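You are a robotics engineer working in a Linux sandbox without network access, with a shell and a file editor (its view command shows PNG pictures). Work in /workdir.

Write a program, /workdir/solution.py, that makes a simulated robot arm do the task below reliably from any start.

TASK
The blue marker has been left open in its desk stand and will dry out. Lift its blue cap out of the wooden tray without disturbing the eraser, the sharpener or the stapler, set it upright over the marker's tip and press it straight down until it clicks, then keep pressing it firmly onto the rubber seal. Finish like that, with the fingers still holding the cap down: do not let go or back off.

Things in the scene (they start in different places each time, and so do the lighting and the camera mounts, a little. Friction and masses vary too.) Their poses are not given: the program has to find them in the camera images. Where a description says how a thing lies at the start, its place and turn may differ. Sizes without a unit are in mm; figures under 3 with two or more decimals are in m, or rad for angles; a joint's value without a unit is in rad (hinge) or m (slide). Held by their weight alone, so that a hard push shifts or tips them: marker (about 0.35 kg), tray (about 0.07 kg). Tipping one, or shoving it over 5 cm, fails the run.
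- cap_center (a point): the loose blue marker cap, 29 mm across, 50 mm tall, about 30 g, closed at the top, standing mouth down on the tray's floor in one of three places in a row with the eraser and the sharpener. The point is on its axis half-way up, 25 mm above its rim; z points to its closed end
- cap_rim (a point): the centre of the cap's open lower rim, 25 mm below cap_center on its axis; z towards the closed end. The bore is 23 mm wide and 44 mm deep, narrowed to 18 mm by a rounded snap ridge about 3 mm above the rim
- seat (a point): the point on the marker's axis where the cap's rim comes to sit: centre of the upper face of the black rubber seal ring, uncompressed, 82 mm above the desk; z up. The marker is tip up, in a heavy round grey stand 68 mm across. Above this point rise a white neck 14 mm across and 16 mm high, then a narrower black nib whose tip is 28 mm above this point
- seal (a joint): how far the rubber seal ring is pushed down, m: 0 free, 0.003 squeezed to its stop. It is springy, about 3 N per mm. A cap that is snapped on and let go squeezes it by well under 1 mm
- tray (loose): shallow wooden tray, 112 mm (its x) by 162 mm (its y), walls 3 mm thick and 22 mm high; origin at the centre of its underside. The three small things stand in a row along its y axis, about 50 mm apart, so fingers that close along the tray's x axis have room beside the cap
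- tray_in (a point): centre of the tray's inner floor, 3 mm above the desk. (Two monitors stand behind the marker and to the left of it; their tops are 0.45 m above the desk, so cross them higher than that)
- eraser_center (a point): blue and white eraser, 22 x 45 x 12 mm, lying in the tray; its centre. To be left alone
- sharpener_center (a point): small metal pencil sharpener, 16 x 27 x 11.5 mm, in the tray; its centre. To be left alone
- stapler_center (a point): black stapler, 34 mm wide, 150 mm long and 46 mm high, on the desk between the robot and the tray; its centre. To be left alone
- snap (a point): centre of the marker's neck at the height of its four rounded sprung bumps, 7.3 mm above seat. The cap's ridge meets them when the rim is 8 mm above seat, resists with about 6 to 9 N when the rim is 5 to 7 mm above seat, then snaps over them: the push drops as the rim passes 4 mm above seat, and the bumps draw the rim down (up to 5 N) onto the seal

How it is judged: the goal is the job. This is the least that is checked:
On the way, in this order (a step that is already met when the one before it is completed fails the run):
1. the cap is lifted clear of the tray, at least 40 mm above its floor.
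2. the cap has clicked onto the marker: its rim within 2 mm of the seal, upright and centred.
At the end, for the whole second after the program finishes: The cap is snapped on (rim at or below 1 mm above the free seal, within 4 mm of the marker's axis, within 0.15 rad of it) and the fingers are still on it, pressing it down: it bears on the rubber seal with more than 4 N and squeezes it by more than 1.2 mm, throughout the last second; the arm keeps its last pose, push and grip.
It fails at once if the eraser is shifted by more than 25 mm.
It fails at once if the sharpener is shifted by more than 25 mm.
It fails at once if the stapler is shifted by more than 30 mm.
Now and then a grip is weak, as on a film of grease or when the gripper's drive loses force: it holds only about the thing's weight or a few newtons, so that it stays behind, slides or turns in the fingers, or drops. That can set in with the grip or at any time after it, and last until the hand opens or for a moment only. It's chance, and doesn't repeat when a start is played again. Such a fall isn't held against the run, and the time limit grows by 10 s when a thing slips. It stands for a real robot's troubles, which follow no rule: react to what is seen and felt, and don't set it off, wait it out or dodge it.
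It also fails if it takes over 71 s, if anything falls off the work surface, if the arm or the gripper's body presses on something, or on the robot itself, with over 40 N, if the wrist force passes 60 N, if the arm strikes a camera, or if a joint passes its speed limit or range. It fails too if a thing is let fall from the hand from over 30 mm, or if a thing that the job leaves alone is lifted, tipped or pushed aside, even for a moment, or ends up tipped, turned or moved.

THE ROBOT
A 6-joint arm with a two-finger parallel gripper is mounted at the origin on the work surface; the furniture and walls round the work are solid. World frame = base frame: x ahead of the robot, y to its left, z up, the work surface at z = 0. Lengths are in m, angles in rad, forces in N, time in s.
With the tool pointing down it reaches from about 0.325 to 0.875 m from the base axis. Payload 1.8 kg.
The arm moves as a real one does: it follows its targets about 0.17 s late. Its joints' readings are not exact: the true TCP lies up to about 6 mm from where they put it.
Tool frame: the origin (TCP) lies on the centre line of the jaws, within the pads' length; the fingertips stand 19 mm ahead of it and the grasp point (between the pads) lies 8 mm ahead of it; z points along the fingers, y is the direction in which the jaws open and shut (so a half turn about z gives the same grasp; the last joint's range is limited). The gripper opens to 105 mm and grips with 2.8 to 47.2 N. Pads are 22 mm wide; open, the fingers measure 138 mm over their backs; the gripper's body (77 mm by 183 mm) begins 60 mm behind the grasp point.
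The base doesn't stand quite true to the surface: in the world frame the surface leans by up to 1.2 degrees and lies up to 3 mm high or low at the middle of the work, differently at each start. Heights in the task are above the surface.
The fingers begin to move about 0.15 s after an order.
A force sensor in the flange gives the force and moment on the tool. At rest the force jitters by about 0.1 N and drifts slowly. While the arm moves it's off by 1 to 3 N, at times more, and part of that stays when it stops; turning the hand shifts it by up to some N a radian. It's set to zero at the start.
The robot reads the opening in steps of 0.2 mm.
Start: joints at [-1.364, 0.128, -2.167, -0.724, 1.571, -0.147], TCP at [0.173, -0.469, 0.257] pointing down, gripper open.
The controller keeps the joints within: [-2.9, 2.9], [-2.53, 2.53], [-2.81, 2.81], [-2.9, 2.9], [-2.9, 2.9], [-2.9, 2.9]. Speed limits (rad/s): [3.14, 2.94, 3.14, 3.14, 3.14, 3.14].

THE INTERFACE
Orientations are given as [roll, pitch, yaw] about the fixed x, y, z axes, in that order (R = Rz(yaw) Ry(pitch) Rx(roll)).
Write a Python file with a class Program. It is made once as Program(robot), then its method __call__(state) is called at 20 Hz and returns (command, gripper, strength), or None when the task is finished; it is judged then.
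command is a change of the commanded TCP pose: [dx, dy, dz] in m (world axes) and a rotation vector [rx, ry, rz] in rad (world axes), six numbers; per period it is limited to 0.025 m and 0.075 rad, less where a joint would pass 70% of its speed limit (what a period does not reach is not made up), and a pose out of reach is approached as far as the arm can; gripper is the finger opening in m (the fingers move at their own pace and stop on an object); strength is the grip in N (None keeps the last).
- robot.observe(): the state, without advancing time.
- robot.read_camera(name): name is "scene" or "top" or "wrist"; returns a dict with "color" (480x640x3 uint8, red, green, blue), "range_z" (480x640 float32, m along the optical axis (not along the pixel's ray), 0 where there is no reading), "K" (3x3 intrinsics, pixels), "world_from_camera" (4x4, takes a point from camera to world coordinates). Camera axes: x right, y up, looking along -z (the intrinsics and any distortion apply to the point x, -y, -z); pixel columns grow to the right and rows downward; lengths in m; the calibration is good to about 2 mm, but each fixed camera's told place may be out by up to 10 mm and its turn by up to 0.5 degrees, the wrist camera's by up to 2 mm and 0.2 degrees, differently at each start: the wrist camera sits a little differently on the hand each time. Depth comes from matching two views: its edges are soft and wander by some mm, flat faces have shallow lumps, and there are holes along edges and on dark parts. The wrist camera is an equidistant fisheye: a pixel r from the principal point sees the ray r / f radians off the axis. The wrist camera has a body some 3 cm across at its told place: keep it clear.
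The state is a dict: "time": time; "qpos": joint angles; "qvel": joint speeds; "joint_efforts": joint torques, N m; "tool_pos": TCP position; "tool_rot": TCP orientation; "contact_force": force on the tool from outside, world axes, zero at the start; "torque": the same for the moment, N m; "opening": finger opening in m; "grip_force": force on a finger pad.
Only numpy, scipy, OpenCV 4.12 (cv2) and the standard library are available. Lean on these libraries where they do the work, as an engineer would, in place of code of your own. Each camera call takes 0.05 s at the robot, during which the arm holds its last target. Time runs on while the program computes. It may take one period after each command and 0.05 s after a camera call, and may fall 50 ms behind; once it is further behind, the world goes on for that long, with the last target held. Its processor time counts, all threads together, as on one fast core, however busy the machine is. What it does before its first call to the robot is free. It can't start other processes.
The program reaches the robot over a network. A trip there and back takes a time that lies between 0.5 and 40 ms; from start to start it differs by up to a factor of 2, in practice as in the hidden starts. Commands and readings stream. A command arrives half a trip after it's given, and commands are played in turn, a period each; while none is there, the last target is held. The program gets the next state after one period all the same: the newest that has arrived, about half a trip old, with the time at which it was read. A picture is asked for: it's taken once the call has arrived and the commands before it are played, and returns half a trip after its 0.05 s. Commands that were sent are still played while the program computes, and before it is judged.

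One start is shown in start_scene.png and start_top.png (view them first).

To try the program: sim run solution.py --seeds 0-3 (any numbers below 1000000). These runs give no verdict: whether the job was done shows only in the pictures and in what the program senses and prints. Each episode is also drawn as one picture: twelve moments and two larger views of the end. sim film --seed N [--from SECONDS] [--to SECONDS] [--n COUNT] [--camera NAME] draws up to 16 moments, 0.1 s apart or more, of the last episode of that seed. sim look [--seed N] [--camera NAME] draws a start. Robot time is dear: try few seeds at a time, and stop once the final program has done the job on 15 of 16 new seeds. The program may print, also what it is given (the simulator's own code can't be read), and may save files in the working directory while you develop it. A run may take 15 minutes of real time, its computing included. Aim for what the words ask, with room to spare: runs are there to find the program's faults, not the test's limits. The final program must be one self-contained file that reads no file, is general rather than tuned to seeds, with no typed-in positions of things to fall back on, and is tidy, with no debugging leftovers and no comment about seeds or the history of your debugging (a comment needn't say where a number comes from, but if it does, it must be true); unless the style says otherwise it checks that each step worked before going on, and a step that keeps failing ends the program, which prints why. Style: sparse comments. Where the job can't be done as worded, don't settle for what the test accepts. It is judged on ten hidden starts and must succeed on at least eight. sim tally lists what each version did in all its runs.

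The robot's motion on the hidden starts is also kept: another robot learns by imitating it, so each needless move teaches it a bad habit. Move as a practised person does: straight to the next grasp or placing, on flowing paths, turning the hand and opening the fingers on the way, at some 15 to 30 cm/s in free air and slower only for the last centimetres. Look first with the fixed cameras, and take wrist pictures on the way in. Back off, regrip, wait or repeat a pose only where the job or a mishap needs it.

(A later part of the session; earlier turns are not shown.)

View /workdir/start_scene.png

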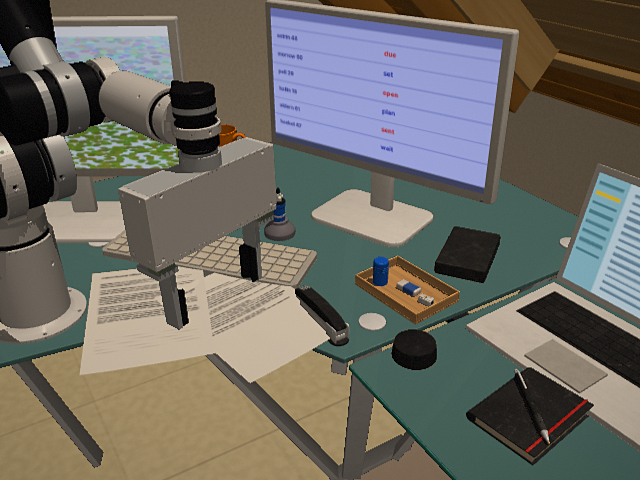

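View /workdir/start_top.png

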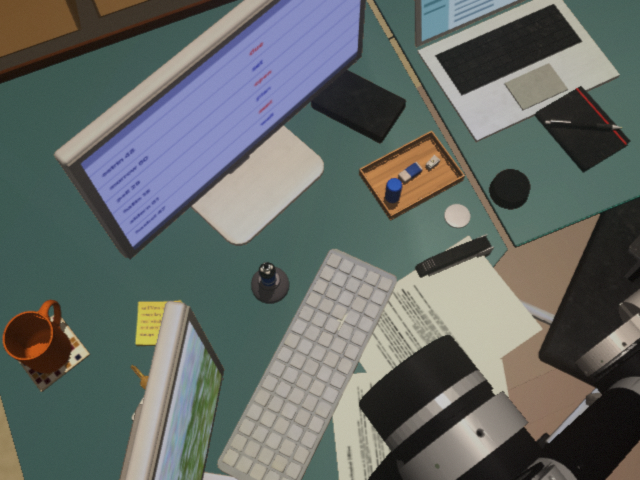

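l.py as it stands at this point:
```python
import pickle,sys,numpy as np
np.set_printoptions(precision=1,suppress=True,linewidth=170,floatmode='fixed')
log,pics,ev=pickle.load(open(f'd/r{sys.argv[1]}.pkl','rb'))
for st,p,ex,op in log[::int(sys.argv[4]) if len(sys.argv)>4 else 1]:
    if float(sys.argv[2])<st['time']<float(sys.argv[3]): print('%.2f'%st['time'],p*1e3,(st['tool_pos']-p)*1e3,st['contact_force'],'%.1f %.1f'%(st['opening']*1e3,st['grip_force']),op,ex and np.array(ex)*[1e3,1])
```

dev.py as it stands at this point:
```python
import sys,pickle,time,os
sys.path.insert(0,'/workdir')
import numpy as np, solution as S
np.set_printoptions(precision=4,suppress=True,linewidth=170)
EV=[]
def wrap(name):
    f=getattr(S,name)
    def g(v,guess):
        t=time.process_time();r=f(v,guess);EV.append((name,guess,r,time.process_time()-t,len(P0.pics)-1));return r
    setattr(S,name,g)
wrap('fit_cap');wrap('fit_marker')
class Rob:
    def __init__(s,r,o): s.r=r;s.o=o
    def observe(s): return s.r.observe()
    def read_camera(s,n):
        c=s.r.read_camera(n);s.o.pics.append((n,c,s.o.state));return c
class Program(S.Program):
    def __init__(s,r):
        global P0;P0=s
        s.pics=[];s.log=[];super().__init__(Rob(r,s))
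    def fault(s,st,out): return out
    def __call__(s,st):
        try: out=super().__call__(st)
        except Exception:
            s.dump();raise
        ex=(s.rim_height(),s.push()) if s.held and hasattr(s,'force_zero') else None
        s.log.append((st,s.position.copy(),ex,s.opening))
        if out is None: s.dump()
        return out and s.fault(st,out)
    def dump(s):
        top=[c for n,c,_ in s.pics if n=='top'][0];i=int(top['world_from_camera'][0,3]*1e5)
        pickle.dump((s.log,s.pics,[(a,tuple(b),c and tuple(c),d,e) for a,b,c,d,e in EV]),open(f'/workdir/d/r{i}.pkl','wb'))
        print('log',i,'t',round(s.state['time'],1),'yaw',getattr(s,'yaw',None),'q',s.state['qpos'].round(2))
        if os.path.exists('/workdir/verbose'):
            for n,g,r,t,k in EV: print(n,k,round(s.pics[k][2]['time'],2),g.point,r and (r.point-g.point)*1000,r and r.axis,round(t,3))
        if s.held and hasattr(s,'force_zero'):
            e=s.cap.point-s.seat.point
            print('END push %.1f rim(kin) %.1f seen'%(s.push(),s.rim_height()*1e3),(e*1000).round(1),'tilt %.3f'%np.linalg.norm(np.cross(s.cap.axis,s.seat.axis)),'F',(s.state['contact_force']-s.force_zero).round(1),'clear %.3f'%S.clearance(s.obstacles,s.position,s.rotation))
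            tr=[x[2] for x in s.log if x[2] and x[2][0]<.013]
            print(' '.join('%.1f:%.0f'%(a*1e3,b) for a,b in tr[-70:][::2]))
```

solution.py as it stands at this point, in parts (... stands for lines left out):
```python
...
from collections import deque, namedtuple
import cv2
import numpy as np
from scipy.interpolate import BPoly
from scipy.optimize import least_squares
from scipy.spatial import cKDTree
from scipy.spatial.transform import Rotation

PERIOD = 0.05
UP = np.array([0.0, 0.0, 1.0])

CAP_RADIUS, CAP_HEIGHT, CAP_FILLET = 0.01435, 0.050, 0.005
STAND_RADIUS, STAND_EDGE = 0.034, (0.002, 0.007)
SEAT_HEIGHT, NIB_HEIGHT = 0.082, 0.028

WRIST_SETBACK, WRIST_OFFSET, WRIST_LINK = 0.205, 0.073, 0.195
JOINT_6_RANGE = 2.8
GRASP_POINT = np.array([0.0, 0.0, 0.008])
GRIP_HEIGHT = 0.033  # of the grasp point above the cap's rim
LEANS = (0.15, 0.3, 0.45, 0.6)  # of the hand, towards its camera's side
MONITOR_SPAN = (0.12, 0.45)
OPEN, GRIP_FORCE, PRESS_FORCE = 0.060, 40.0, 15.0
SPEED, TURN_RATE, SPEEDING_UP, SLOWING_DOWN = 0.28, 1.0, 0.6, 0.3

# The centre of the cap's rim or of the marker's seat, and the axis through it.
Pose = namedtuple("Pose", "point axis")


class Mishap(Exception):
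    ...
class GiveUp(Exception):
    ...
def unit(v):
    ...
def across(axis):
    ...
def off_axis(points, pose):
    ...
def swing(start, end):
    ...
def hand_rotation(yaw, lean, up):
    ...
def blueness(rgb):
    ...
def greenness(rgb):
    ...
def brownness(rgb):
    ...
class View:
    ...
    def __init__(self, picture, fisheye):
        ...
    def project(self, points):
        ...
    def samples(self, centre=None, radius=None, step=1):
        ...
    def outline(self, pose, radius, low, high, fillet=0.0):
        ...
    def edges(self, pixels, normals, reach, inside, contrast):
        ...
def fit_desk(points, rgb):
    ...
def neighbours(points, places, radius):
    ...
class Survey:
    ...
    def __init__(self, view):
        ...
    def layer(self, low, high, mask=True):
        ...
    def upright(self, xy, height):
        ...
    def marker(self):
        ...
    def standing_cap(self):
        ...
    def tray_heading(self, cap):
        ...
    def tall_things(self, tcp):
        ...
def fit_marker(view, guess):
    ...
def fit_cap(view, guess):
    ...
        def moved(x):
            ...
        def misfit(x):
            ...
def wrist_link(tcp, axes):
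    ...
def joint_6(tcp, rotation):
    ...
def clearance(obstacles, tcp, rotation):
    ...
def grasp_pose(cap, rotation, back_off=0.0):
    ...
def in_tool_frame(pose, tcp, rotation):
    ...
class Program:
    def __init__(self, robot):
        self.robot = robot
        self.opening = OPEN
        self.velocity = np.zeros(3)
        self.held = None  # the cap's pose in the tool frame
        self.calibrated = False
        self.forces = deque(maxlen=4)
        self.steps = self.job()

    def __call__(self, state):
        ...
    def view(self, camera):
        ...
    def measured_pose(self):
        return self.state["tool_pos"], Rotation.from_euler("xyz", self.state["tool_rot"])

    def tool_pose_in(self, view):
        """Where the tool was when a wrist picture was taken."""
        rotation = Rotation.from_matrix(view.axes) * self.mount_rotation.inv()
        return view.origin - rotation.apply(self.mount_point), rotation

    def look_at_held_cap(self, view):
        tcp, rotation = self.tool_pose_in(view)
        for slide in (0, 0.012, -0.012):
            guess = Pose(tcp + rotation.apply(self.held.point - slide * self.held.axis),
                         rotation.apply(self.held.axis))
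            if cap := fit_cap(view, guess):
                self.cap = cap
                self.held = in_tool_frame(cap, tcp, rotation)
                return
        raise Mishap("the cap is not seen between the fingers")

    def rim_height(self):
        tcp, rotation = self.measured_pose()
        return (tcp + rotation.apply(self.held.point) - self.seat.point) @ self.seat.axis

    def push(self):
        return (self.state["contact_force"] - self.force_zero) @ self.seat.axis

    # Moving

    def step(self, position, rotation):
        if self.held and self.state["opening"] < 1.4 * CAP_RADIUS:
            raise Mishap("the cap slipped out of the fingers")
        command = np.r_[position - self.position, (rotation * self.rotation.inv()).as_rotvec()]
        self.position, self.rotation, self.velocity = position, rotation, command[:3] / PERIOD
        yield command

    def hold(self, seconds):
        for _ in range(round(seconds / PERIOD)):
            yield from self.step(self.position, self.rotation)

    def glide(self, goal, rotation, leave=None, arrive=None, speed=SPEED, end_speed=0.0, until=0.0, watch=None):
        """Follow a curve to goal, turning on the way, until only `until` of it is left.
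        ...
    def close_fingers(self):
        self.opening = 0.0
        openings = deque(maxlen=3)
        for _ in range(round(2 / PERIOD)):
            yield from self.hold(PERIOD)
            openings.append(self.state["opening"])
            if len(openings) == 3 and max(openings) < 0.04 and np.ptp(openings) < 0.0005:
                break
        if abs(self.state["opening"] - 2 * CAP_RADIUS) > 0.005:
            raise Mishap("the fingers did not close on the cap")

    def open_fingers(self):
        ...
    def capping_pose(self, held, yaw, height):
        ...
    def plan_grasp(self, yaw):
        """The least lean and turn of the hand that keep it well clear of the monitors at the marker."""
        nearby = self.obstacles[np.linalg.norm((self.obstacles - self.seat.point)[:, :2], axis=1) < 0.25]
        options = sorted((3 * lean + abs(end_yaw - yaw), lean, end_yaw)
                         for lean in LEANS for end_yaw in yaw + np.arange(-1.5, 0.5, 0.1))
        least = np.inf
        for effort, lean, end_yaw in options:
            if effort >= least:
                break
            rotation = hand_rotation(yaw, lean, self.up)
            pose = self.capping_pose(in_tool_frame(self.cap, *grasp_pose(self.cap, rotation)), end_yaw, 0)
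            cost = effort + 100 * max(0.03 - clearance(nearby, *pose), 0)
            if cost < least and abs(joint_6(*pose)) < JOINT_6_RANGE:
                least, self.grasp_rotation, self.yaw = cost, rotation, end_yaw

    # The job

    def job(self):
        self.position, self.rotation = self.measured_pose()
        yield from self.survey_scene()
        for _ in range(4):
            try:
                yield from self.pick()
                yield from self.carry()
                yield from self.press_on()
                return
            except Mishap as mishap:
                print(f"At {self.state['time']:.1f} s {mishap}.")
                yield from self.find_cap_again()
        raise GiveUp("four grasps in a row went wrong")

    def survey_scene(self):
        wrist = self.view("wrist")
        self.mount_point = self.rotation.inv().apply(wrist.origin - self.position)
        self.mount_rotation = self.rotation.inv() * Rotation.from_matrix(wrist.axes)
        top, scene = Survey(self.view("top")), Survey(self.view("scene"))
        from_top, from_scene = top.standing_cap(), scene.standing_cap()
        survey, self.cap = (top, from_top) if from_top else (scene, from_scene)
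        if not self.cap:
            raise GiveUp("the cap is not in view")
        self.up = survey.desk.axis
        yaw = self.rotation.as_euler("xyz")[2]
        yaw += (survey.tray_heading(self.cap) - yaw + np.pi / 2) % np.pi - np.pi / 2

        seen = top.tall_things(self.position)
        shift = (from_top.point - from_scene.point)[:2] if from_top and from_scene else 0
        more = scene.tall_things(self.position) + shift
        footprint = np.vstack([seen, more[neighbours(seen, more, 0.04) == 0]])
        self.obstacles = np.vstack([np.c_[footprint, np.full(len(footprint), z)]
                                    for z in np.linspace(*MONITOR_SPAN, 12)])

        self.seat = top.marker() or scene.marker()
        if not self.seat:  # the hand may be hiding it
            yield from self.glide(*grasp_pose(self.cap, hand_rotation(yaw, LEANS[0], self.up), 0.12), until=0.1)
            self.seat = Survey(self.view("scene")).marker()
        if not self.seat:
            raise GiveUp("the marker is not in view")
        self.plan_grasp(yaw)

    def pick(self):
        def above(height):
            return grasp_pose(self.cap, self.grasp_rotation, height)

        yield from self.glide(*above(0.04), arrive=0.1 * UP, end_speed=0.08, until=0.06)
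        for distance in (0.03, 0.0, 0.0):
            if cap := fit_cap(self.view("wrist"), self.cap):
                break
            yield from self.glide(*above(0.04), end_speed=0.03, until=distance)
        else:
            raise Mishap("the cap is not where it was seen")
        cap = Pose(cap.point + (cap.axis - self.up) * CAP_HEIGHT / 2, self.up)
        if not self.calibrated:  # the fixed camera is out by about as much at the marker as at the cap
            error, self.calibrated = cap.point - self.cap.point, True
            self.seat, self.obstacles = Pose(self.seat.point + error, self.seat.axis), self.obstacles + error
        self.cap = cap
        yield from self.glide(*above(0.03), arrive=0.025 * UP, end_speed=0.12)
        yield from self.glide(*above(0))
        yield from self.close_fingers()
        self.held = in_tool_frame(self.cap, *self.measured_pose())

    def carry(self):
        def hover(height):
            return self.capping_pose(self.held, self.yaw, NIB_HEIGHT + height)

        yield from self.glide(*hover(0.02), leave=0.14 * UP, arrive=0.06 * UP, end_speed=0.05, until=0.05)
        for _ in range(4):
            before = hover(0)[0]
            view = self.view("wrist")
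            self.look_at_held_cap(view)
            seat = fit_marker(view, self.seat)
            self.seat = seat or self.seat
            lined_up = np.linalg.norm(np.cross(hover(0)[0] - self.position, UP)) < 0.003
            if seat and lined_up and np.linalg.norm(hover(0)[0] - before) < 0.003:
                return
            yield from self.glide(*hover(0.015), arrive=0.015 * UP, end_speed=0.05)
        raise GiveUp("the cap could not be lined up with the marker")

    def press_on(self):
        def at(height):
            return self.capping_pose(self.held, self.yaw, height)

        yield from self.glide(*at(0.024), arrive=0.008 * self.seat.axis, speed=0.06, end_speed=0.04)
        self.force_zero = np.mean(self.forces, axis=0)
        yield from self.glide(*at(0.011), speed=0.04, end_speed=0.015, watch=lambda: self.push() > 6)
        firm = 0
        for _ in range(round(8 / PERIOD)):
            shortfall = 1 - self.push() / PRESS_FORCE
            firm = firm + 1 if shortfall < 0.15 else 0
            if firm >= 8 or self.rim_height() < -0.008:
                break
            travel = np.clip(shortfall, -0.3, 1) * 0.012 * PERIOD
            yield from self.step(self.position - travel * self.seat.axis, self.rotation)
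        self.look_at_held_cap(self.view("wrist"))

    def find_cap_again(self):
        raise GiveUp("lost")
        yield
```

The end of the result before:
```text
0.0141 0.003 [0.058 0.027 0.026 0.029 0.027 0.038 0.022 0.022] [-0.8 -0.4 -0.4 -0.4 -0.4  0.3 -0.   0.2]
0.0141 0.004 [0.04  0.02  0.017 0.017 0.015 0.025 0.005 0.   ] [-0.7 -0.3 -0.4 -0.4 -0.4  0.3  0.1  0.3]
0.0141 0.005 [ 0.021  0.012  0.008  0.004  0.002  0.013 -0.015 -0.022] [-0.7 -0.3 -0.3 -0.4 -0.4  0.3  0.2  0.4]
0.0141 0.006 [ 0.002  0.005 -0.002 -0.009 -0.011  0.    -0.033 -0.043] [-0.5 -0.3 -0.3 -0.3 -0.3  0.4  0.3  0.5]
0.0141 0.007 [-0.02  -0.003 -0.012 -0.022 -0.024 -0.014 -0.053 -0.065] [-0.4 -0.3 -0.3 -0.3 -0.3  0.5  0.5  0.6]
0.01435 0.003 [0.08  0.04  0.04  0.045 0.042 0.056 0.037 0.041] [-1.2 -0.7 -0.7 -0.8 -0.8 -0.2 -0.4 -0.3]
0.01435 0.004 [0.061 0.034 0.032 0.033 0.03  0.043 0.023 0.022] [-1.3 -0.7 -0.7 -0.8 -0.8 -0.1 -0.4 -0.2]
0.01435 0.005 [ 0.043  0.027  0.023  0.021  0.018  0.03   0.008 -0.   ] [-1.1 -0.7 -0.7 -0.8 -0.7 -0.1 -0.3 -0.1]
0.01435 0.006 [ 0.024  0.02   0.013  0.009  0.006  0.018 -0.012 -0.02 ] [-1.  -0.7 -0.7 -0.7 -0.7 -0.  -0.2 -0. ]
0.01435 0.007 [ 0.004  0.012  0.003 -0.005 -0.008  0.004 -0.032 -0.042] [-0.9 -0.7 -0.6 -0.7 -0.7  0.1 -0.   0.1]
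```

```bash
cd /workdir; python3 - <<'E'
s=open('solution.py').read()
def between(a,b,new):
    global s
    i=s.index(a);j=s.index(b,i) if b else len(s);s=s[:i]+new+s[j:]
s=s.replace("0.01435, 0.050","0.0142, 0.050").replace("40.0, 15.0","40.0, 13.0")
between("    def look_at_held_cap","    # Moving",'''    def look_at_held_cap(self, view):
        tcp, rotation = self.tool_pose_in(view)
        point, axis = tcp + rotation.apply(self.held.point), rotation.apply(self.held.axis)
        for slide in (0, 0.012, -0.012, 0.024):
            if cap := fit_cap(view, Pose(point - slide * axis, axis)):
                turned = np.linalg.norm(cap.axis - axis) > 0.05  # less is within the fit's error
                self.cap = cap if turned else Pose(cap.point, axis)
                self.held = in_tool_frame(self.cap, tcp, rotation)
                return
        raise Mishap("the cap is not seen between the fingers")

    def rim_offset(self):
        tcp, rotation = self.measured_pose()
        return tcp + rotation.apply(self.held.point) - self.seat.point

    def rim_height(self):
        return self.rim_offset() @ self.seat.axis

    def load(self):
        return self.state["contact_force"] - self.force_zero

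    def push(self):
        return self.load() @ self.seat.axis

    def grip_is_weak(self):
        return self.state["grip_force"] < GRIP_FORCE / 3

''')
between("    def job","    def survey_scene",'''    def job(self):
        self.position, self.rotation = self.measured_pose()
        yield from self.survey_scene()
        for _ in range(5):
            try:
                if self.cap_is_on_marker():
                    yield from self.regrip_on_marker()
                else:
                    yield from self.pick()
                    yield from self.carry()
                yield from self.press_on()
                return
            except Mishap as mishap:
                print(f"At {self.state['time']:.1f} s: {mishap}.")
                yield from self.find_cap_again()
        raise GiveUp("five grasps in a row went wrong")

    def cap_is_on_marker(self):
        return np.linalg.norm(self.cap.point - self.seat.point) < 0.022

''')
between("    def pick",None,'''    def pick(self):
        def above(height):
            return grasp_pose(self.cap, self.grasp_rotation, height)

        if not self.cap_seen_closely:
            yield from self.glide(*above(0.04), arrive=0.1 * UP, end_speed=0.08, until=0.05)
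            for distance in (0.025, 0.0, 0.0):
                view = self.view("wrist")
                if cap := fit_cap(view, self.cap):
                    break
                yield from self.glide(*above(0.04), end_speed=0.03, until=distance)
            else:
                raise Mishap("the cap is not where it was seen")
            desk = fit_desk(*view.samples(cap.point, 0.25, step=8))
            self.up = desk.axis if desk else self.up
            cap = Pose(cap.point + (cap.axis - self.up) * CAP_HEIGHT / 2, self.up)
            error = cap.point - self.cap.point  # the fixed camera is out by about as much elsewhere
            self.seat, self.obstacles = Pose(self.seat.point + error, self.up), self.obstacles + error
            self.cap, self.cap_seen_closely = cap, True
            self.grasp_rotation = swing(self.grasp_rotation.apply(self.grasp_axis), self.up) * self.grasp_rotation
        if np.linalg.norm((above(0)[0] - self.position)[:2]) > 0.004:
            yield from self.glide(*above(0.03), arrive=0.025 * UP, end_speed=0.12)
        yield from self.glide(*above(0))
        yield from self.close_fingers()

    def carry(self):
        def hover(height):
            return self.capping_pose(self.held, self.yaw, NIB_HEIGHT + height)

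        source = self.cap
        yield from self.glide(*hover(0.02), leave=0.14 * UP, arrive=0.06 * UP, end_speed=0.05, until=0.05,
                              watch=self.grip_is_weak)
        if self.grip_is_weak() and np.linalg.norm(self.position - hover(0.02)[0]) > 0.06:
            yield from self.hold(0.25)
            self.look_at_held_cap(self.view("wrist"))
            if np.linalg.norm((self.cap.point - source.point)[:2]) < 0.05:
                yield from self.set_down(source)
                raise Mishap("the grip went weak")
            yield from self.glide(*hover(0.02), leave=0.03 * UP, arrive=0.06 * UP, end_speed=0.05, until=0.05)
        for _ in range(5):
            before = hover(0)[0]
            view = self.view("wrist")
            self.look_at_held_cap(view)
            seat = fit_marker(view, self.seat)
            self.seat = seat or self.seat
            aim = hover(0)[0]
            if seat and max(np.linalg.norm((aim - self.position)[:2]), np.linalg.norm(aim - before)) < 0.003:
                return
            yield from self.glide(*hover(0.015), arrive=0.015 * UP, end_speed=0.05)
        raise GiveUp("the cap could not be lined up with the marker")

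    def set_down(self, place):
        rotation = self.grasp_rotation
        rotation = swing(rotation.apply(self.held.axis), place.axis) * rotation
        goal = place.point - rotation.apply(self.held.point)
        self.force_zero = np.mean(self.forces, axis=0)
        yield from self.glide(goal, rotation, arrive=0.3 * np.linalg.norm(goal - self.position) * UP, speed=0.08,
                              watch=lambda: self.push() > 5)
        yield from self.hold(0.1)
        self.cap = place

    def press_on(self):
        """Lower the cap over the neck and press it home, with a new grip whenever it slips."""
        def at(height):
            return self.capping_pose(self.held, self.yaw, height)

        if self.rim_height() > 0.02:
            yield from self.glide(*at(0.024), arrive=0.008 * self.seat.axis, speed=0.06, end_speed=0.04)
            self.force_zero = np.mean(self.forces, axis=0)
            yield from self.glide(*at(0.012), speed=0.04, end_speed=0.02, watch=lambda: self.push() > 5)
        firm = yield from self.press()
        self.look_at_held_cap(self.view("wrist"))
        height = (self.cap.point - self.seat.point) @ self.seat.axis
        upright = np.linalg.norm(self.cap.axis - self.seat.axis) < 0.1
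        if not self.cap_is_on_marker() or height > 0.013:
            raise GiveUp("the cap did not go over the neck")
        if not firm:
            raise Mishap("the grip did not hold the push")
        if height > 0.001 or not upright:
            raise Mishap("the cap is not seated")
        print(f"The cap is on and held down with {self.push():.0f} N.")

    def press(self):
        """Push along the marker's axis, giving way to side loads; true once the push is firm and steady."""
        axis, steady = self.seat.axis, 0
        for _ in range(round(6 / PERIOD)):
            height, push = self.rim_height(), self.push()
            if height < -0.007 or (height < 0.011 and self.grip_is_weak()) or (height > 0.012 and push > 6):
                break
            wanted = PRESS_FORCE + (5 if height > 0.001 else 0)
            side = self.load() - push * axis
            steady = steady + 1 if push > 0.85 * wanted else 0
            if steady >= 8:
                return True
            sideways = 6e-5 * side if height < 0.009 else -0.1 * (self.rim_offset() - height * axis)
            down = np.clip(1 - push / wanted, -0.3, 1) * 0.012 * PERIOD
            yield from self.step(self.position + sideways - down * axis, self.rotation)
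        return False

    def regrip_on_marker(self):
        rotation = self.capping_pose(Pose(np.zeros(3), self.grasp_axis), self.yaw, 0)[1]
        yield from self.glide(*grasp_pose(self.cap, rotation), speed=0.1)
        yield from self.hold(0.1)
        self.force_zero = np.mean(self.forces, axis=0)
        yield from self.close_fingers()
        self.look_at_held_cap(self.view("wrist"))
        yield from self.glide(*self.capping_pose(self.held, self.yaw, self.rim_height()), speed=0.02)

    def find_cap_again(self):
        yield from self.open_fingers()
        yield from self.hold(0.2)
        cap = fit_cap(self.view("wrist"), self.cap)
        if not cap:
            yield from self.hold(1)
            for n in ("wrist", "top", "scene"):
                self.view(n)
            raise GiveUp("lost")
        self.cap = cap
''')
s=s.replace('''            raise Mishap("the fingers did not close on the cap")
''','''            raise Mishap("the fingers did not close on the cap")
        self.held = in_tool_frame(self.cap, *self.measured_pose())
''')
s=s.replace("self.calibrated = False","self.cap_seen_closely = False")
s=s.replace("least, self.grasp_rotation, self.yaw = cost, rotation, end_yaw\n","least, self.grasp_rotation, self.yaw = cost, rotation, end_yaw\n        self.grasp_axis = self.grasp_rotation.inv().apply(self.up)\n")
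open('solution.py','w').write(s)
s=open('dev.py').read()
s=s.replace("if s.held and hasattr(s,'force_zero'):\n            e=","weak=[(round(x[0]['time'],2),round(x[0]['grip_force'],1)) for x in s.log if x[3]==0 and .025<x[0]['opening']<.0285 and x[0]['grip_force']<20]\n        if weak: print('weak',weak[:4],len(weak))\n        if s.held and hasattr(s,'force_zero'):\n            m=S.fit_marker(S.View(s.pics[-1][1],True),s.seat);print('marker moved',m and ((m.point-s.seat.point)*1e3).round(1))\n            e=")
open('dev.py','w').write(s)
E
sim run dev.py --seeds 0,12,20,25
```

```text
seed 0: ran (10.26 s)
  peaks (forces smoothed over 0.04 s; joint_speed as a share of its limit): {'wrist_N': 17.15, 'joint_speed': 0.24}
  printed:
    The cap is on and held down with 13 N.
    log 7925 t 8.9 yaw -1.4829857349395739 q [-0.06  0.45 -2.38 -1.25  1.73  1.42]
    fit_cap 3 2.27 [ 0.5988 -0.2006  0.0076] [-1.6731  3.0649 -2.4127] [-0.0066 -0.0281  0.9996] 0.036
    fit_cap 4 5.16 [0.5052 0.0186 0.1627] [ 0.3231  0.3748 -1.026 ] [-0.0006 -0.0248  0.9997] 0.032
    fit_marker 4 5.16 [0.4759 0.0781 0.0877] [-1.7744  0.6771  1.5237] [ 0.0018 -0.0139  0.9999] 0.012
    fit_cap 5 5.69 [0.478  0.0749 0.1456] [ 0.0206  0.0154 -0.1599] [-0.0079 -0.0238  0.9997] 0.036
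    fit_marker 5 5.69 [0.4741 0.0788 0.0893] [-0.1463  0.4797 -0.1769] [ 0.0024 -0.0132  0.9999] 0.016
    fit_cap 6 8.88 [0.4742 0.0789 0.084 ] [-0.0014 -0.4365  0.1829] [-0.0049 -0.0125  0.9999] 0.032
    marker moved [ 0.1 -0.2 -0.5]
    END push 13.5 rim(kin) -4.9 seen [ 0.3 -0.8 -4.9] tilt 0.009 F [ 0.7 -0.3 13.5] clear 0.054
    12.5:-0 11.6:-0 10.6:-0 9.4:-0 8.0:-0 6.7:-1 5.8:4 5.1:7 4.4:8 3.5:8 2.7:6 2.0:3 0.4:-2 -1.8:-3 -2.3:0 -2.9:2 -3.6:4 -4.4:6 -5.1:11 -5.2:15 -5.2:17 -5.2:15 -4.9:13
seed 12: ran (14.17 s, 0.07 s of it while the program computed)
  peaks (forces smoothed over 0.04 s; joint_speed as a share of its limit): {'wrist_N': 15.24, 'joint_speed': 0.52}
  printed:
    At 4.3 s: the grip went weak.
    The cap is on and held down with 15 N.
    log 3749 t 12.8 yaw -2.613671835260935 q [ 0.03  0.98 -2.13 -2.09  1.83  2.71]
    fit_cap 3 2.14 [ 0.5818 -0.2781  0.0093] [ 5.4436 -6.1178 -3.0065] [-0.0173 -0.0128  0.9998] 0.038
    fit_cap 4 3.98 [ 0.5871 -0.2846  0.0063] [ 1.3519  0.4277 -0.4157] [-0.014  -0.0096  0.9999] 0.028
    fit_cap 5 4.8 [ 0.5871 -0.2846  0.0063] [ 1.5035  0.2452 -0.3534] [-0.0139 -0.0123  0.9998] 0.028
    fit_cap 6 7.48 [0.6067 0.0724 0.1607] [-0.6921  1.133   0.1934] [-0.0205 -0.0064  0.9998] 0.04
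    fit_marker 6 7.48 [0.6092 0.138  0.0832] [ 3.5624  2.9417 -0.7754] [-0.0091  0.0091  0.9999] 0.024
    fit_cap 7 8.01 [0.6114 0.137  0.135 ] [ 0.0619 -0.0221 -0.2703] [0.0007 0.0119 0.9999] 0.028
    fit_marker 7 8.01 [0.6128 0.1409 0.0824] [ 0.1006  0.0344 -0.2425] [-0.0091  0.0098  0.9999] 0.012
    fit_cap 8 12.79 [0.6122 0.1415 0.0781] [-0.9917 -0.6319  0.2728] [0.0166 0.0373 0.9992] 0.048
    weak [(3.73, 9.5), (3.77, 2.6), (3.83, 2.1), (3.88, 2.0)] 8
    marker moved [-0.7  0.4 -0.3]
    END push 14.9 rim(kin) -3.7 seen [-1.7 -0.1 -3.8] tilt 0.038 F [ 2.3 -0.4 14.9] clear 0.006
    8.8:0 7.4:0 6.9:4 6.4:7 5.8:8 5.1:8 4.2:7 2.9:3 0.9:-3 -0.9:-2 -1.2:1 -1.9:3 -2.7:5 -3.4:7 -3.8:8 -3.9:10 -3.9:11 -3.9:12 -3.9:11 -3.9:11 -3.9:10 -3.9:10 -3.9:10 -3.9:10 -3.9:10 -3.9:10 -3.9:11 -3.9:10 -4.0:11 -3.9:9 -3.9:10 -4.0:12 -4.0:14 -4.0:15 -4.0:15
seed 20: ran (10.16 s)
  peaks (forces smoothed over 0.04 s; joint_speed as a share of its limit): {'wrist_N': 18.68, 'joint_speed': 0.21}
  printed:
    The cap is on and held down with 17 N.
    log 6681 t 8.8 yaw -1.071845364570616 q [ 0.03  0.42 -2.39 -1.12  1.83  1.09]
    fit_cap 3 2.12 [ 0.5689 -0.2538  0.0092] [ 4.3247 10.2754 -4.1825] [-0.0162  0.0001  0.9999] 0.044
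    fit_cap 4 5.3 [0.4609 0.0739 0.1495] [ 1.1191  0.0328 -0.2376] [-0.0174  0.0221  0.9996] 0.036
    fit_marker 4 5.3 [0.4392 0.1408 0.0759] [ 1.3239 -0.5844  2.8973] [-0.0073  0.0062  1.    ] 0.016
    fit_cap 5 5.83 [0.4426 0.1359 0.1344] [-0.1062 -0.0355  0.0749] [-0.0223  0.0208  0.9995] 0.036
    fit_marker 5 5.83 [0.4406 0.1402 0.0788] [-0.3522  0.2612 -0.3253] [-0.0079  0.0075  0.9999] 0.012
    fit_cap 6 8.77 [0.4411 0.14   0.0754] [ 0.0404 -0.2513  0.0917] [-0.0261  0.0315  0.9992] 0.036
    marker moved [ 0.3 -0.2  0.1]
    END push 16.8 rim(kin) -3.0 seen [ 0.9 -0.7 -2.9] tilt 0.009 F [-0.6 -0.2 16.8] clear 0.030
    12.5:-1 11.6:-1 10.6:-0 9.4:-0 8.1:3 7.4:6 6.5:8 5.6:7 4.8:4 4.0:2 2.0:-3 0.5:-2 -0.1:-0 -0.7:2 -1.5:4 -2.4:6 -3.0:14 -3.1:17 -3.0:18 -3.0:17
seed 25: ran (9.72 s, 0.06 s of it while the program computed)
  peaks (forces smoothed over 0.04 s; joint_speed as a share of its limit): {'wrist_N': 14.67, 'joint_speed': 0.23}
  printed:
    The cap is on and held down with 15 N.
    log 7661 t 8.3 yaw -1.448505878448485 q [-0.39  0.58 -2.02 -0.96  1.69  1.06]
    fit_cap 3 2.17 [ 0.5914 -0.303  -0.0063] [8.8381 8.1926 7.9831] [ 0.0097 -0.0144  0.9998] 0.048
    fit_cap 4 4.71 [ 0.5792 -0.1892  0.153 ] [ 2.0516  0.189  -0.3595] [0.0016 0.0098 1.    ] 0.031
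    fit_marker 4 4.71 [ 0.5569 -0.1218  0.0798] [ 6.6409 -1.9518  1.105 ] [0.0164 0.0029 0.9999] 0.012
    fit_cap 5 5.24 [ 0.5659 -0.1275  0.1373] [ 0.0952 -0.182  -0.1187] [0.0064 0.0139 0.9999] 0.024
    fit_marker 5 5.24 [ 0.5636 -0.1238  0.0809] [-0.083   0.2751 -0.0986] [0.016  0.0037 0.9999] 0.012
    fit_cap 6 8.32 [ 0.5643 -0.1233  0.0772] [-0.1337 -0.1924  0.179 ] [0.0088 0.0167 0.9998] 0.044
    marker moved [ 0.1  0.5 -0. ]
    END push 14.7 rim(kin) -3.5 seen [ 0.6  0.  -3.5] tilt 0.010 F [-0.8  0.7 14.7] clear 0.073
    12.6:0 11.6:0 10.6:-0 9.4:-1 8.0:-0 7.2:4 6.6:7 5.9:8 5.2:7 4.4:6 3.6:4 1.6:-2 -0.6:-1 -1.0:1 -1.5:2 -2.1:4 -2.7:6 -3.4:8 -3.6:13 -3.6:14 -3.6:14 -3.5:15
seed 0 drawn, picture: /workdir/pics/film_18_0.png
seed 12 drawn, picture: /workdir/pics/film_18_12.png
seed 20 drawn, picture: /workdir/pics/film_18_20.png
seed 25 drawn, picture: /workdir/pics/film_18_25.png
4 run
```

```bash
cd /workdir; python3 l.py 3749 3 13 2; sim film --seed 12 --from 7 --to 14 --n 8 --camera top
```

View /workdir/pics/film_18_12.png

```text
3.08 [ 586.0 -288.9   45.9] [ 0.0 -0.8  9.2] [-0.3  1.1  0.7] 60.1 0.0 0.06 None
3.17 [ 586.0 -288.9   45.9] [-0.1 -0.6  3.5] [ 0.0  1.0 -0.2] 60.1 0.0 0.0 None
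3.27 [ 586.0 -288.9   45.9] [ 0.0 -0.6  1.4] [-0.6  1.0  0.2] 60.1 0.0 0.0 None
3.38 [ 586.0 -288.9   45.9] [ 0.3 -0.8  1.5] [-0.3  0.8  0.4] 52.3 0.0 0.0 None
3.48 [ 586.0 -288.9   45.9] [ 0.4 -0.8  1.5] [-0.6  1.3  0.3] 34.6 0.0 0.0 None
3.58 [ 586.0 -288.9   45.9] [ 0.4 -0.8  1.5] [-0.7  1.5  0.7] 27.7 40.0 0.0 None
3.67 [ 586.0 -288.7   50.4] [ 0.4 -1.0 -3.0] [-0.7  1.5  0.5] 27.7 40.0 0.0 None
3.77 [ 586.0 -288.7   50.4] [ 0.4 -1.0 -3.0] [-0.7  1.3  0.3] 27.7 2.6 0.0 None
3.88 [ 586.0 -288.7   50.4] [ 0.4 -0.9 -3.0] [-0.3  1.2  0.2] 27.7 2.0 0.0 None
3.98 [ 585.4 -289.5   49.2] [ 0.9 -0.1 -1.9] [-0.5  1.3  0.3] 27.7 2.0 0.0 [-79.0   0.0]
4.15 [ 585.0 -290.1   47.8] [1.2 0.5 1.5] [-0.8  1.3 -0.4] 27.7 2.0 0.0 [-77.0  -0.6]
4.25 [ 585.0 -290.1   47.8] [1.5 0.3 2.3] [ 0.0  1.5 -0.2] 27.3 40.0 0.0 [-76.2  -0.4]
4.35 [ 585.0 -290.1   47.8] [1.4 0.3 2.3] [-0.1  1.4 -0.6] 27.3 40.0 0.06 None
4.45 [ 585.0 -290.1   47.8] [1.4 0.3 2.3] [-0.5  1.2 -0.2] 27.3 40.0 0.06 None
4.55 [ 585.0 -290.1   47.8] [1.4 0.3 2.3] [-0.4  1.4 -0.1] 35.2 0.0 0.06 None
4.65 [ 585.0 -290.1   47.8] [1.3 0.2 2.3] [-0.3  1.4 -0.1] 52.7 0.0 0.06 None
4.75 [ 585.0 -290.1   47.8] [1.3 0.2 2.2] [-0.2  1.3 -0.1] 59.1 0.0 0.06 None
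4.93 [ 587.0 -289.4   45.9] [-0.4 -1.0  4.4] [-0.4  1.4  0.2] 59.9 0.0 0.06 None
5.03 [ 587.4 -289.2   45.5] [-0.8 -1.2  4.8] [-0.6  1.0 -0.0] 59.9 0.0 0.06 None
5.13 [ 587.4 -289.2   45.5] [-0.9 -1.1  4.5] [-0.4  1.2  0.3] 60.1 0.0 0.0 None
5.23 [ 587.4 -289.2   45.5] [-1.4 -0.6  2.5] [-0.6  1.5  0.4] 60.1 0.0 0.0 None
5.33 [ 587.4 -289.2   45.5] [-2.0 -0.2  0.5] [-0.4  0.9  0.1] 52.3 0.0 0.0 None
5.43 [ 587.4 -289.2   45.5] [-2.1  0.1 -0.3] [-0.6  1.0  0.5] 34.6 0.0 0.0 None
5.53 [ 587.4 -289.2   45.5] [-2.1  0.2 -0.4] [-0.3  1.0  1.4] 27.5 40.0 0.0 None
5.63 [ 587.4 -289.0   50.0] [-1.6 -0.3 -4.5] [-0.1  1.3 -0.2] 27.5 40.0 0.0 [-78.5  -0.5]
5.73 [ 587.5 -287.5   60.4] [ -1.0  -2.3 -14.3] [-0.2  1.1 -0.4] 27.5 40.0 0.0 [-78.0  -0.6]
5.83 [ 587.7 -282.1   75.9] [ -1.0  -7.8 -29.5] [-0.5  1.3 -1.1] 27.5 40.0 0.0 [-77.6  -1.3]
5.93 [ 588.1 -269.9   94.7] [ -1.0 -19.9 -41.3] [-0.3  1.2 -1.4] 27.5 40.0 0.0 [-70.6  -1.7]
6.03 [ 588.9 -250.2  113.9] [  1.1 -37.1 -42.6] [-0.2  0.5 -0.5] 27.5 40.0 0.0 [-52.8  -0.8]
6.13 [ 589.7 -227.2  129.8] [  0.2 -49.2 -40.0] [-1.1 -0.3 -0.1] 27.5 40.0 0.0 [-34.3  -0.4]
6.23 [ 590.6 -202.5  143.0] [  0.2 -57.2 -34.2] [-1.0  0.7  0.2] 27.5 40.0 0.0 [-15.3  -0.1]
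6.33 [ 591.6 -176.8  154.1] [  0.8 -62.1 -27.6] [ 0.1  0.3 -1.1] 27.5 40.0 0.0 [ 2.5 -1.3]
6.43 [ 592.6 -150.5  163.6] [  1.2 -64.9 -22.4] [-0.2  0.6 -1.3] 27.5 40.0 0.0 [17.4 -1.6]
6.53 [ 593.6 -123.7  171.6] [  1.4 -66.7 -18.4] [-0.9  1.3 -1.0] 27.5 40.0 0.0 [29.5 -1.3]
6.63 [594.6 -96.6 178.5] [  1.6 -67.9 -15.2] [0.3 0.8 0.4] 27.5 40.0 0.0 [39.6  0.2]
6.73 [595.6 -69.2 184.2] [  2.0 -67.9 -11.9] [0.7 1.5 0.4] 27.5 40.0 0.0 [48.8  0.1]
6.83 [596.6 -41.6 188.9] [  2.4 -68.7  -5.9] [-0.1  1.7  0.1] 27.5 40.0 0.0 [59.6 -0.2]
6.93 [597.7 -13.9 192.6] [  2.6 -69.0  -1.7] [0.8 3.2 0.5] 27.5 40.0 0.0 [67.5  0.2]
7.03 [598.7  14.0 195.1] [  2.3 -68.9   0.0] [ 1.5  1.9 -1.0] 27.5 40.0 0.0 [71.9 -1.3]
7.13 [599.7  41.2 196.3] [  2.1 -68.0   2.1] [-0.2  1.8  0.9] 27.5 40.0 0.0 [75.3  0.7]
7.23 [600.6  65.4 196.2] [  2.1 -64.0   5.0] [ 0.6  1.4 -0.0] 27.5 40.0 0.0 [78.1 -0.3]
7.33 [601.4  86.6 194.8] [  2.1 -57.5   8.0] [ 1.1  1.4 -0.0] 27.5 40.0 0.0 [79.9 -0.3]
7.43 [602.1 104.6 192.1] [  0.4 -49.9   9.8] [1.6 0.7 0.7] 27.5 40.0 0.0 [79.1  0.5]
7.61 [603.8 120.0 187.3] [ -2.1 -28.7  10.9] [1.0 2.6 0.9] 27.5 40.0 0.0 [76.3  0.7]
7.71 [605.9 131.2 180.5] [ -3.6 -28.6  15.4] [0.9 1.6 0.6] 27.5 40.0 0.0 [74.1  0.4]
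7.81 [607.3 137.8 172.8] [ -3.3 -23.7  19.5] [0.8 2.5 0.4] 27.5 40.0 0.0 [70.6  0.1]
7.91 [607.9 140.0 166.0] [ -2.1 -14.1  19.2] [0.9 2.1 0.4] 27.5 40.0 0.0 [63.5  0.2]
8.01 [607.9 140.1 161.6] [-1.1 -5.8 14.7] [ 1.4  2.1 -0.1] 27.5 40.0 0.0 [54.7 -0.3]
8.19 [608.0 140.1 155.6] [-0.7 -1.0  8.9] [ 0.8  2.4 -0.6] 27.5 40.0 0.0 [42.9 -0.8]
8.29 [608.0 140.0 149.6] [ 0.0 -0.7 14.0] [0.8 1.8 0.5] 27.5 40.0 0.0 [42.0  0.2]
8.39 [608.1 139.9 145.6] [ 0.4 -0.6 14.2] [1.5 1.5 0.2] 27.5 40.0 0.0 [38.2 -0.0]
8.49 [608.1 139.9 141.6] [ 0.2 -0.6 11.5] [ 1.1  2.5 -0.2] 27.5 40.0 0.0 [31.5 -0.6]
8.59 [608.2 139.9 137.6] [-0.1 -0.6  9.4] [ 0.8  1.8 -0.7] 27.5 40.0 0.0 [25.4 -1.0]
8.69 [608.2 139.8 133.9] [-0.1 -0.6  9.3] [0.7 2.1 0.0] 27.5 40.0 0.0 [21.6 -0.3]
8.79 [608.2 139.9 133.0] [ 0.2 -0.6  6.9] [0.9 2.2 0.2] 27.5 40.0 0.0 [18.3 -0.1]
8.89 [608.2 140.0 131.8] [ 0.1 -0.8  4.4] [0.5 1.8 0.2] 27.5 40.0 0.0 [14.6 -0.1]
8.99 [608.2 140.1 130.6] [-0.1 -0.9  3.4] [0.9 2.1 0.1] 27.5 40.0 0.0 [12.4 -0.2]
9.09 [608.2 140.2 129.4] [ 0.1 -1.0  3.8] [0.9 2.0 0.2] 27.5 40.0 0.0 [11.6 -0.1]
9.19 [608.2 140.3 128.2] [ 0.3 -1.1  4.1] [0.9 1.7 0.4] 27.5 40.0 0.0 [10.7  0.1]
9.29 [608.2 140.4 127.0] [ 0.3 -1.2  4.0] [1.3 2.2 0.4] 27.5 40.0 0.0 [9.4 0.1]
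9.39 [608.2 140.4 125.8] [ 0.1 -0.5  3.9] [0.8 2.0 0.3] 27.5 40.0 0.0 [ 8.1 -0.0]
9.49 [608.2 140.4 124.7] [ 0.2 -0.2  4.1] [0.7 1.7 2.4] 27.5 40.0 0.0 [7.2 2.1]
9.59 [608.1 140.4 123.8] [ 0.6 -0.1  4.5] [-0.3  1.6  5.7] 27.5 40.0 0.0 [6.7 5.4]
9.69 [607.9 140.3 123.0] [1.0 0.0 4.6] [-1.4  1.3  7.8] 27.5 40.0 0.0 [6.1 7.5]
9.79 [607.6 140.2 122.4] [1.3 0.1 4.6] [-1.8  1.4  8.5] 27.5 40.0 0.0 [5.5 8.2]
9.89 [607.3 140.1 121.7] [1.4 0.2 4.5] [-1.3  0.9  7.8] 27.5 40.0 0.0 [4.6 7.5]
9.99 [607.1 139.9 120.9] [1.3 0.3 4.3] [-0.4  0.9  5.6] 27.5 40.0 0.0 [3.6 5.3]
10.09 [607.2 139.8 119.8] [0.8 0.4 3.7] [ 1.5  1.6 -1.2] 27.5 40.0 0.0 [ 2.0 -1.5]
10.19 [607.2 139.8 118.6] [0.2 0.4 2.8] [ 1.2  1.8 -2.7] 27.5 40.0 0.0 [-0.2 -3.0]
10.29 [607.3 139.8 117.4] [-0.1  0.4  3.2] [ 1.1  1.9 -0.4] 27.5 40.0 0.0 [-1.0 -0.7]
10.39 [607.4 139.8 116.3] [-0.3  0.4  3.8] [2.2 1.8 2.1] 27.5 40.0 0.0 [-1.5  1.8]
10.49 [607.5 139.7 115.4] [-0.5  0.4  3.8] [1.4 1.7 4.1] 27.5 40.0 0.0 [-2.3  3.7]
10.59 [607.2 139.7 114.8] [0.0 0.5 3.6] [-1.0  1.8  6.8] 27.5 40.0 0.0 [-3.1  6.5]
10.69 [607.0 139.7 114.3] [0.5 0.6 3.6] [-1.1  2.0  8.2] 27.5 40.0 0.0 [-3.6  7.9]
10.79 [606.7 139.6 113.9] [0.9 0.7 3.8] [-2.2  1.3  9.7] 27.5 40.0 0.0 [-3.9  9.4]
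10.89 [606.3 139.5 113.7] [1.3 0.7 3.9] [-2.1  1.4 11.4] 27.5 40.0 0.0 [-3.9 11.1]
10.99 [605.9 139.4 113.6] [1.6 0.9 4.1] [-2.3  1.2 12.0] 27.5 40.0 0.0 [-3.9 11.7]
11.09 [605.6 139.4 113.4] [2.0 0.9 4.2] [-2.1  1.6 11.7] 27.5 40.0 0.0 [-3.9 11.5]
11.19 [605.2 139.3 113.2] [2.3 1.0 4.4] [-2.4  1.5 10.8] 27.5 40.0 0.0 [-3.9 10.5]
11.29 [604.9 139.2 113.0] [2.6 1.0 4.7] [-2.0  1.7 10.1] 27.5 40.0 0.0 [-3.9  9.8]
11.39 [604.5 139.2 112.7] [3.0 1.1 4.9] [-2.6  1.6 10.2] 27.5 40.0 0.0 [-3.9 10.0]
11.49 [604.1 139.1 112.4] [3.3 1.2 5.2] [-2.1  1.3 10.1] 27.5 40.0 0.0 [-3.9  9.8]
11.59 [603.8 139.0 112.1] [3.7 1.2 5.5] [-2.0  1.5 10.6] 27.5 40.0 0.0 [-3.9 10.3]
11.69 [603.4 139.0 111.8] [4.0 1.3 5.8] [-1.9  1.6 10.4] 27.5 40.0 0.0 [-3.9 10.1]
11.79 [603.1 139.0 111.6] [4.3 1.3 6.0] [-2.3  2.2 10.9] 27.5 40.0 0.0 [-3.9 10.7]
11.89 [602.7 139.0 111.3] [4.7 1.3 6.2] [-2.3  1.9 10.6] 27.5 40.0 0.0 [-3.9 10.3]
11.99 [602.4 138.9 111.1] [5.0 1.3 6.4] [-1.9  1.8 11.0] 27.5 40.0 0.0 [-3.9 10.7]
12.09 [602.0 138.9 110.9] [5.3 1.4 6.7] [-1.9  1.8 10.4] 27.5 40.0 0.0 [-3.9 10.1]
12.19 [602.0 138.9 110.6] [5.1 1.4 6.9] [2.1 1.8 9.9] 27.5 40.0 0.0 [-3.9  9.6]
12.29 [602.3 138.9 110.3] [4.6 1.4 7.3] [3.7 1.9 9.9] 27.5 40.0 0.0 [-3.9  9.6]
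12.39 [602.6 138.8 110.1] [4.3 1.4 7.5] [ 3.4  1.6 11.3] 27.5 40.0 0.0 [-3.9 11.0]
12.49 [603.0 138.8 110.0] [3.9 1.5 7.5] [ 3.6  1.7 13.3] 27.5 40.0 0.0 [-4.0 12.9]
12.59 [603.3 138.7 110.1] [3.6 1.5 7.3] [ 3.2  1.6 14.8] 27.5 40.0 0.0 [-4.0 14.4]
12.69 [603.6 138.6 110.3] [3.3 1.6 7.1] [ 3.2  1.3 15.5] 27.5 40.0 0.0 [-4.0 15.2]
12.79 [603.7 138.6 110.4] [3.2 1.6 7.0] [ 3.3  1.5 15.2] 27.5 40.0 0.0 [-3.7 14.9]
picture: /workdir/pics/part_0_12.png
```

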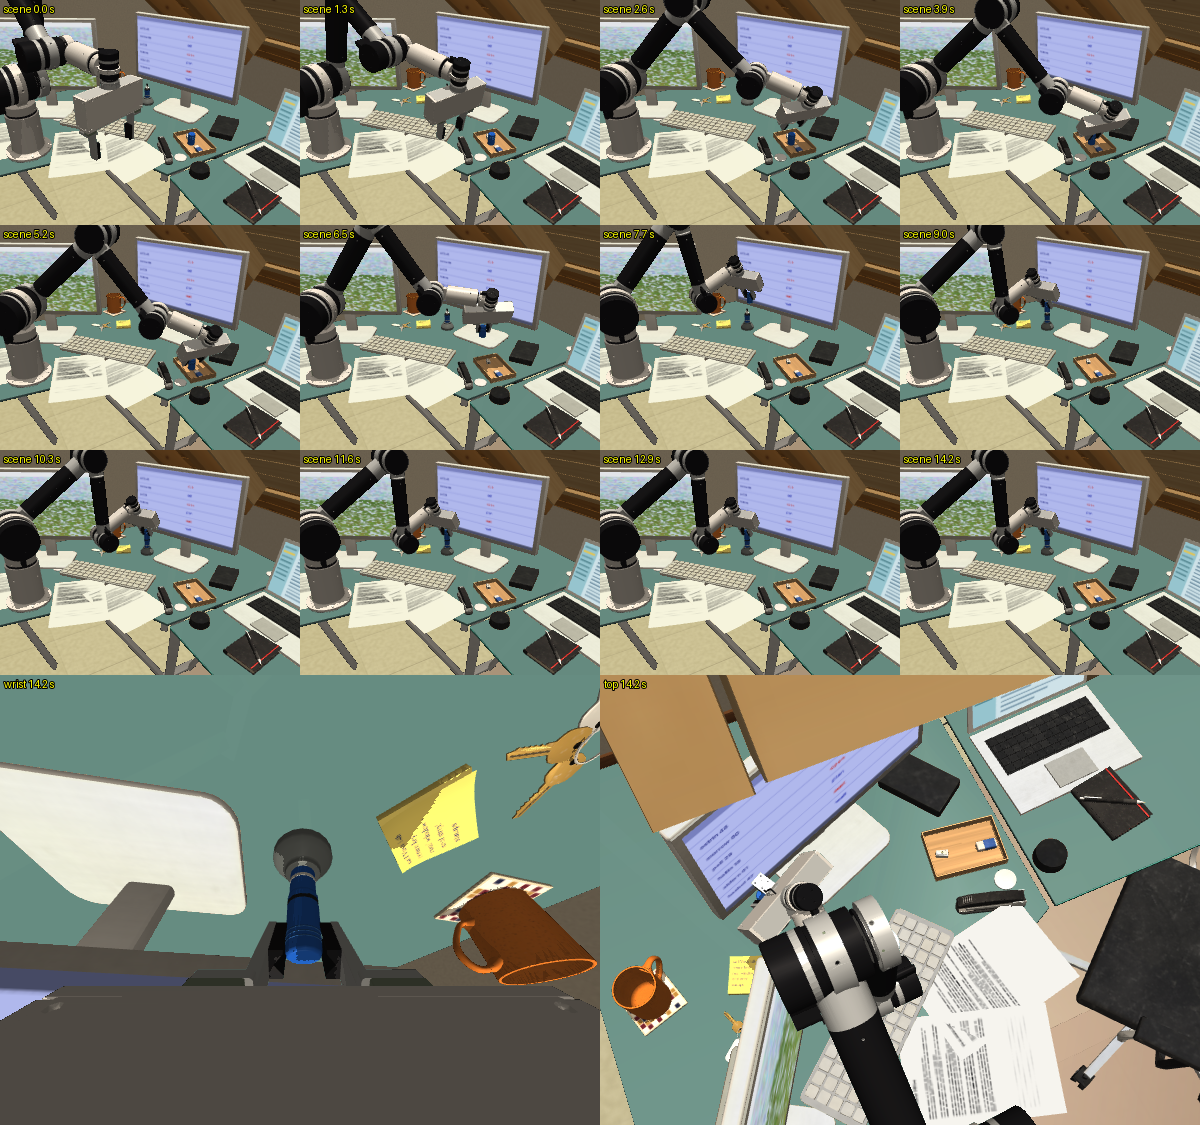

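```bash
cd /workdir; python3 - <<'E'
s=open('solution.py').read()
s=s.replace("height < -0.007","height < -0.008").replace("if height > 0.001 or not upright","if height > 0.002 or not upright")
s=s.replace("push > 0.85 * wanted","push > 0.8 * wanted").replace("steady >= 8","steady >= 6").replace("6e-5 * side","4e-5 * side").replace("40.0, 13.0","40.0, 14.0")
open('solution.py','w').write(s)
s=open('dev.py').read()
s=s.replace('''        try: out''','''        if hasattr(s,'tail'):
            s.state=st;s.tail.append(s.push())
            if len(s.tail)<22: return np.zeros(6),s.opening,None
            print('tail push %.1f..%.1f grip %.0f'%(min(s.tail),max(s.tail),st['grip_force']));return None
        try: out''').replace('''        if out is None: s.dump()
''','''        if out is None:
            s.dump()
            if s.held and hasattr(s,'force_zero'): s.tail=[];return np.zeros(6),s.opening,None
''').replace("            tr=[x","            if not os.path.exists('/workdir/verbose'): return\n            tr=[x")
open('dev.py','w').write(s)
E
rm verbose; sim run dev.py --seeds 100-109 | grep -v drawn
```

```text
seed 100: ran (5.91 s, 0.05 s of it while the program computed)
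  peaks (forces smoothed over 0.04 s; joint_speed as a share of its limit): {'wrist_N': 0.93, 'joint_speed': 0.23}
  printed:
    At 3.1 s: the cap is not where it was seen.
    Stopped: lost.
    log 5916 t 4.3 yaw -1.431452631950377 q [-0.51  0.77 -1.78 -0.87  1.68  0.92]
seed 101: ran (11.12 s)
  peaks (forces smoothed over 0.04 s; joint_speed as a share of its limit): {'wrist_N': 18.55, 'joint_speed': 0.27}
  printed:
    The cap is on and held down with 18 N.
    log 2892 t 8.6 yaw -1.59583810170228 q [-0.    0.49 -2.49 -1.44  1.71  1.59]
    marker moved [ 1.   0.4 -0. ]
    END push 18.2 rim(kin) -3.5 seen [ 1.3 -0.2 -3.4] tilt 0.009 F [-3.5  0.  18.2] clear 0.034
    tail push 16.3..17.0 grip 40
seed 102: ran (10.92 s)
  peaks (forces smoothed over 0.04 s; joint_speed as a share of its limit): {'wrist_N': 16.3, 'joint_speed': 0.26}
  printed:
    The cap is on and held down with 16 N.
    log 8261 t 8.4 yaw -1.5592936277389513 q [-0.2   0.54 -2.21 -1.15  1.73  1.36]
    marker moved [ 1.6 -0.1  0. ]
    END push 16.0 rim(kin) -3.2 seen [ 1.5 -0.8 -3.2] tilt 0.010 F [-3. -0. 16.] clear 0.050
    tail push 14.5..15.2 grip 40
seed 103: ran (10.92 s)
  peaks (forces smoothed over 0.04 s; joint_speed as a share of its limit): {'wrist_N': 14.1, 'joint_speed': 0.25}
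  printed:
    The cap is on and held down with 13 N.
    log 4877 t 8.4 yaw -1.5118982791900621 q [-0.21  0.55 -2.18 -1.13  1.72  1.3 ]
    marker moved [ 2.4 -0.2 -0.3]
    END push 13.4 rim(kin) -3.8 seen [ 2.4 -0.7 -3.8] tilt 0.010 F [-2.9 -0.  13.4] clear 0.043
    tail push 11.7..12.7 grip 40
seed 104: ran (11.91 s)
  peaks (forces smoothed over 0.04 s; joint_speed as a share of its limit): {'wrist_N': 13.02, 'joint_speed': 0.43}
  printed:
    The cap is on and held down with 13 N.
    log 6212 t 9.4 yaw -2.722812064486094 q [ 0.03  0.74 -2.17 -1.61  1.69  2.77]
    marker moved [ 0.1 -0.2 -0.1]
    END push 12.8 rim(kin) -3.4 seen [-0.1 -0.2 -3.4] tilt 0.008 F [-2.9 -0.4 12.8] clear 0.036
    tail push 11.8..12.7 grip 40
seed 105: ran (11.72 s)
  peaks (forces smoothed over 0.04 s; joint_speed as a share of its limit): {'wrist_N': 17.62, 'joint_speed': 0.26}
  printed:
    The cap is on and held down with 16 N.
    log 7661 t 9.2 yaw -1.4661791563034043 q [-0.    0.48 -2.35 -1.24  1.72  1.46]
    marker moved [ 1.5  0.1 -0.2]
    END push 16.4 rim(kin) -3.7 seen [ 1.6 -0.6 -3.7] tilt 0.008 F [-4.  -0.1 16.4] clear 0.043
    tail push 13.7..14.5 grip 40
seed 106: ran (11.48 s)
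  peaks (forces smoothed over 0.04 s; joint_speed as a share of its limit): {'wrist_N': 16.96, 'joint_speed': 0.3}
  printed:
    The cap is on and held down with 16 N.
    log 2537 t 9.0 yaw -1.6986691077523894 q [-0.04  0.54 -2.27 -1.27  1.73  1.66]
    marker moved [ 0.7 -0.  -0. ]
    END push 15.9 rim(kin) -3.4 seen [ 1.2 -0.4 -3.3] tilt 0.010 F [-3.5 -0.5 15.9] clear 0.033
    tail push 13.6..14.7 grip 40
seed 107: ran (5.71 s)
  peaks (forces smoothed over 0.04 s; joint_speed as a share of its limit): {'wrist_N': 0.94, 'joint_speed': 0.2}
  printed:
    At 2.9 s: the cap is not where it was seen.
    Stopped: lost.
    log 5945 t 4.2 yaw -0.9613574504852278 q [-0.57  0.74 -1.77 -0.73  1.77  0.77]
seed 108: ran (5.71 s)
  peaks (forces smoothed over 0.04 s; joint_speed as a share of its limit): {'wrist_N': 0.97, 'joint_speed': 0.21}
  printed:
    At 2.9 s: the cap is not where it was seen.
    Stopped: lost.
    log 3425 t 4.1 yaw -1.4069187641143786 q [-0.69  0.84 -1.61 -0.77  1.68  0.71]
seed 109: ran (11.05 s)
  peaks (forces smoothed over 0.04 s; joint_speed as a share of its limit): {'wrist_N': 16.19, 'joint_speed': 0.27}
  printed:
    The cap is on and held down with 15 N.
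    log 4479 t 8.5 yaw -1.5625541210174547 q [-0.19  0.56 -2.19 -1.17  1.7   1.37]
    marker moved [0.6 0.6 0. ]
    END push 15.2 rim(kin) -2.9 seen [ 0.9 -0.3 -2.9] tilt 0.010 F [-2.3  0.2 15.2] clear 0.047
    tail push 13.5..14.3 grip 40
10 run
```

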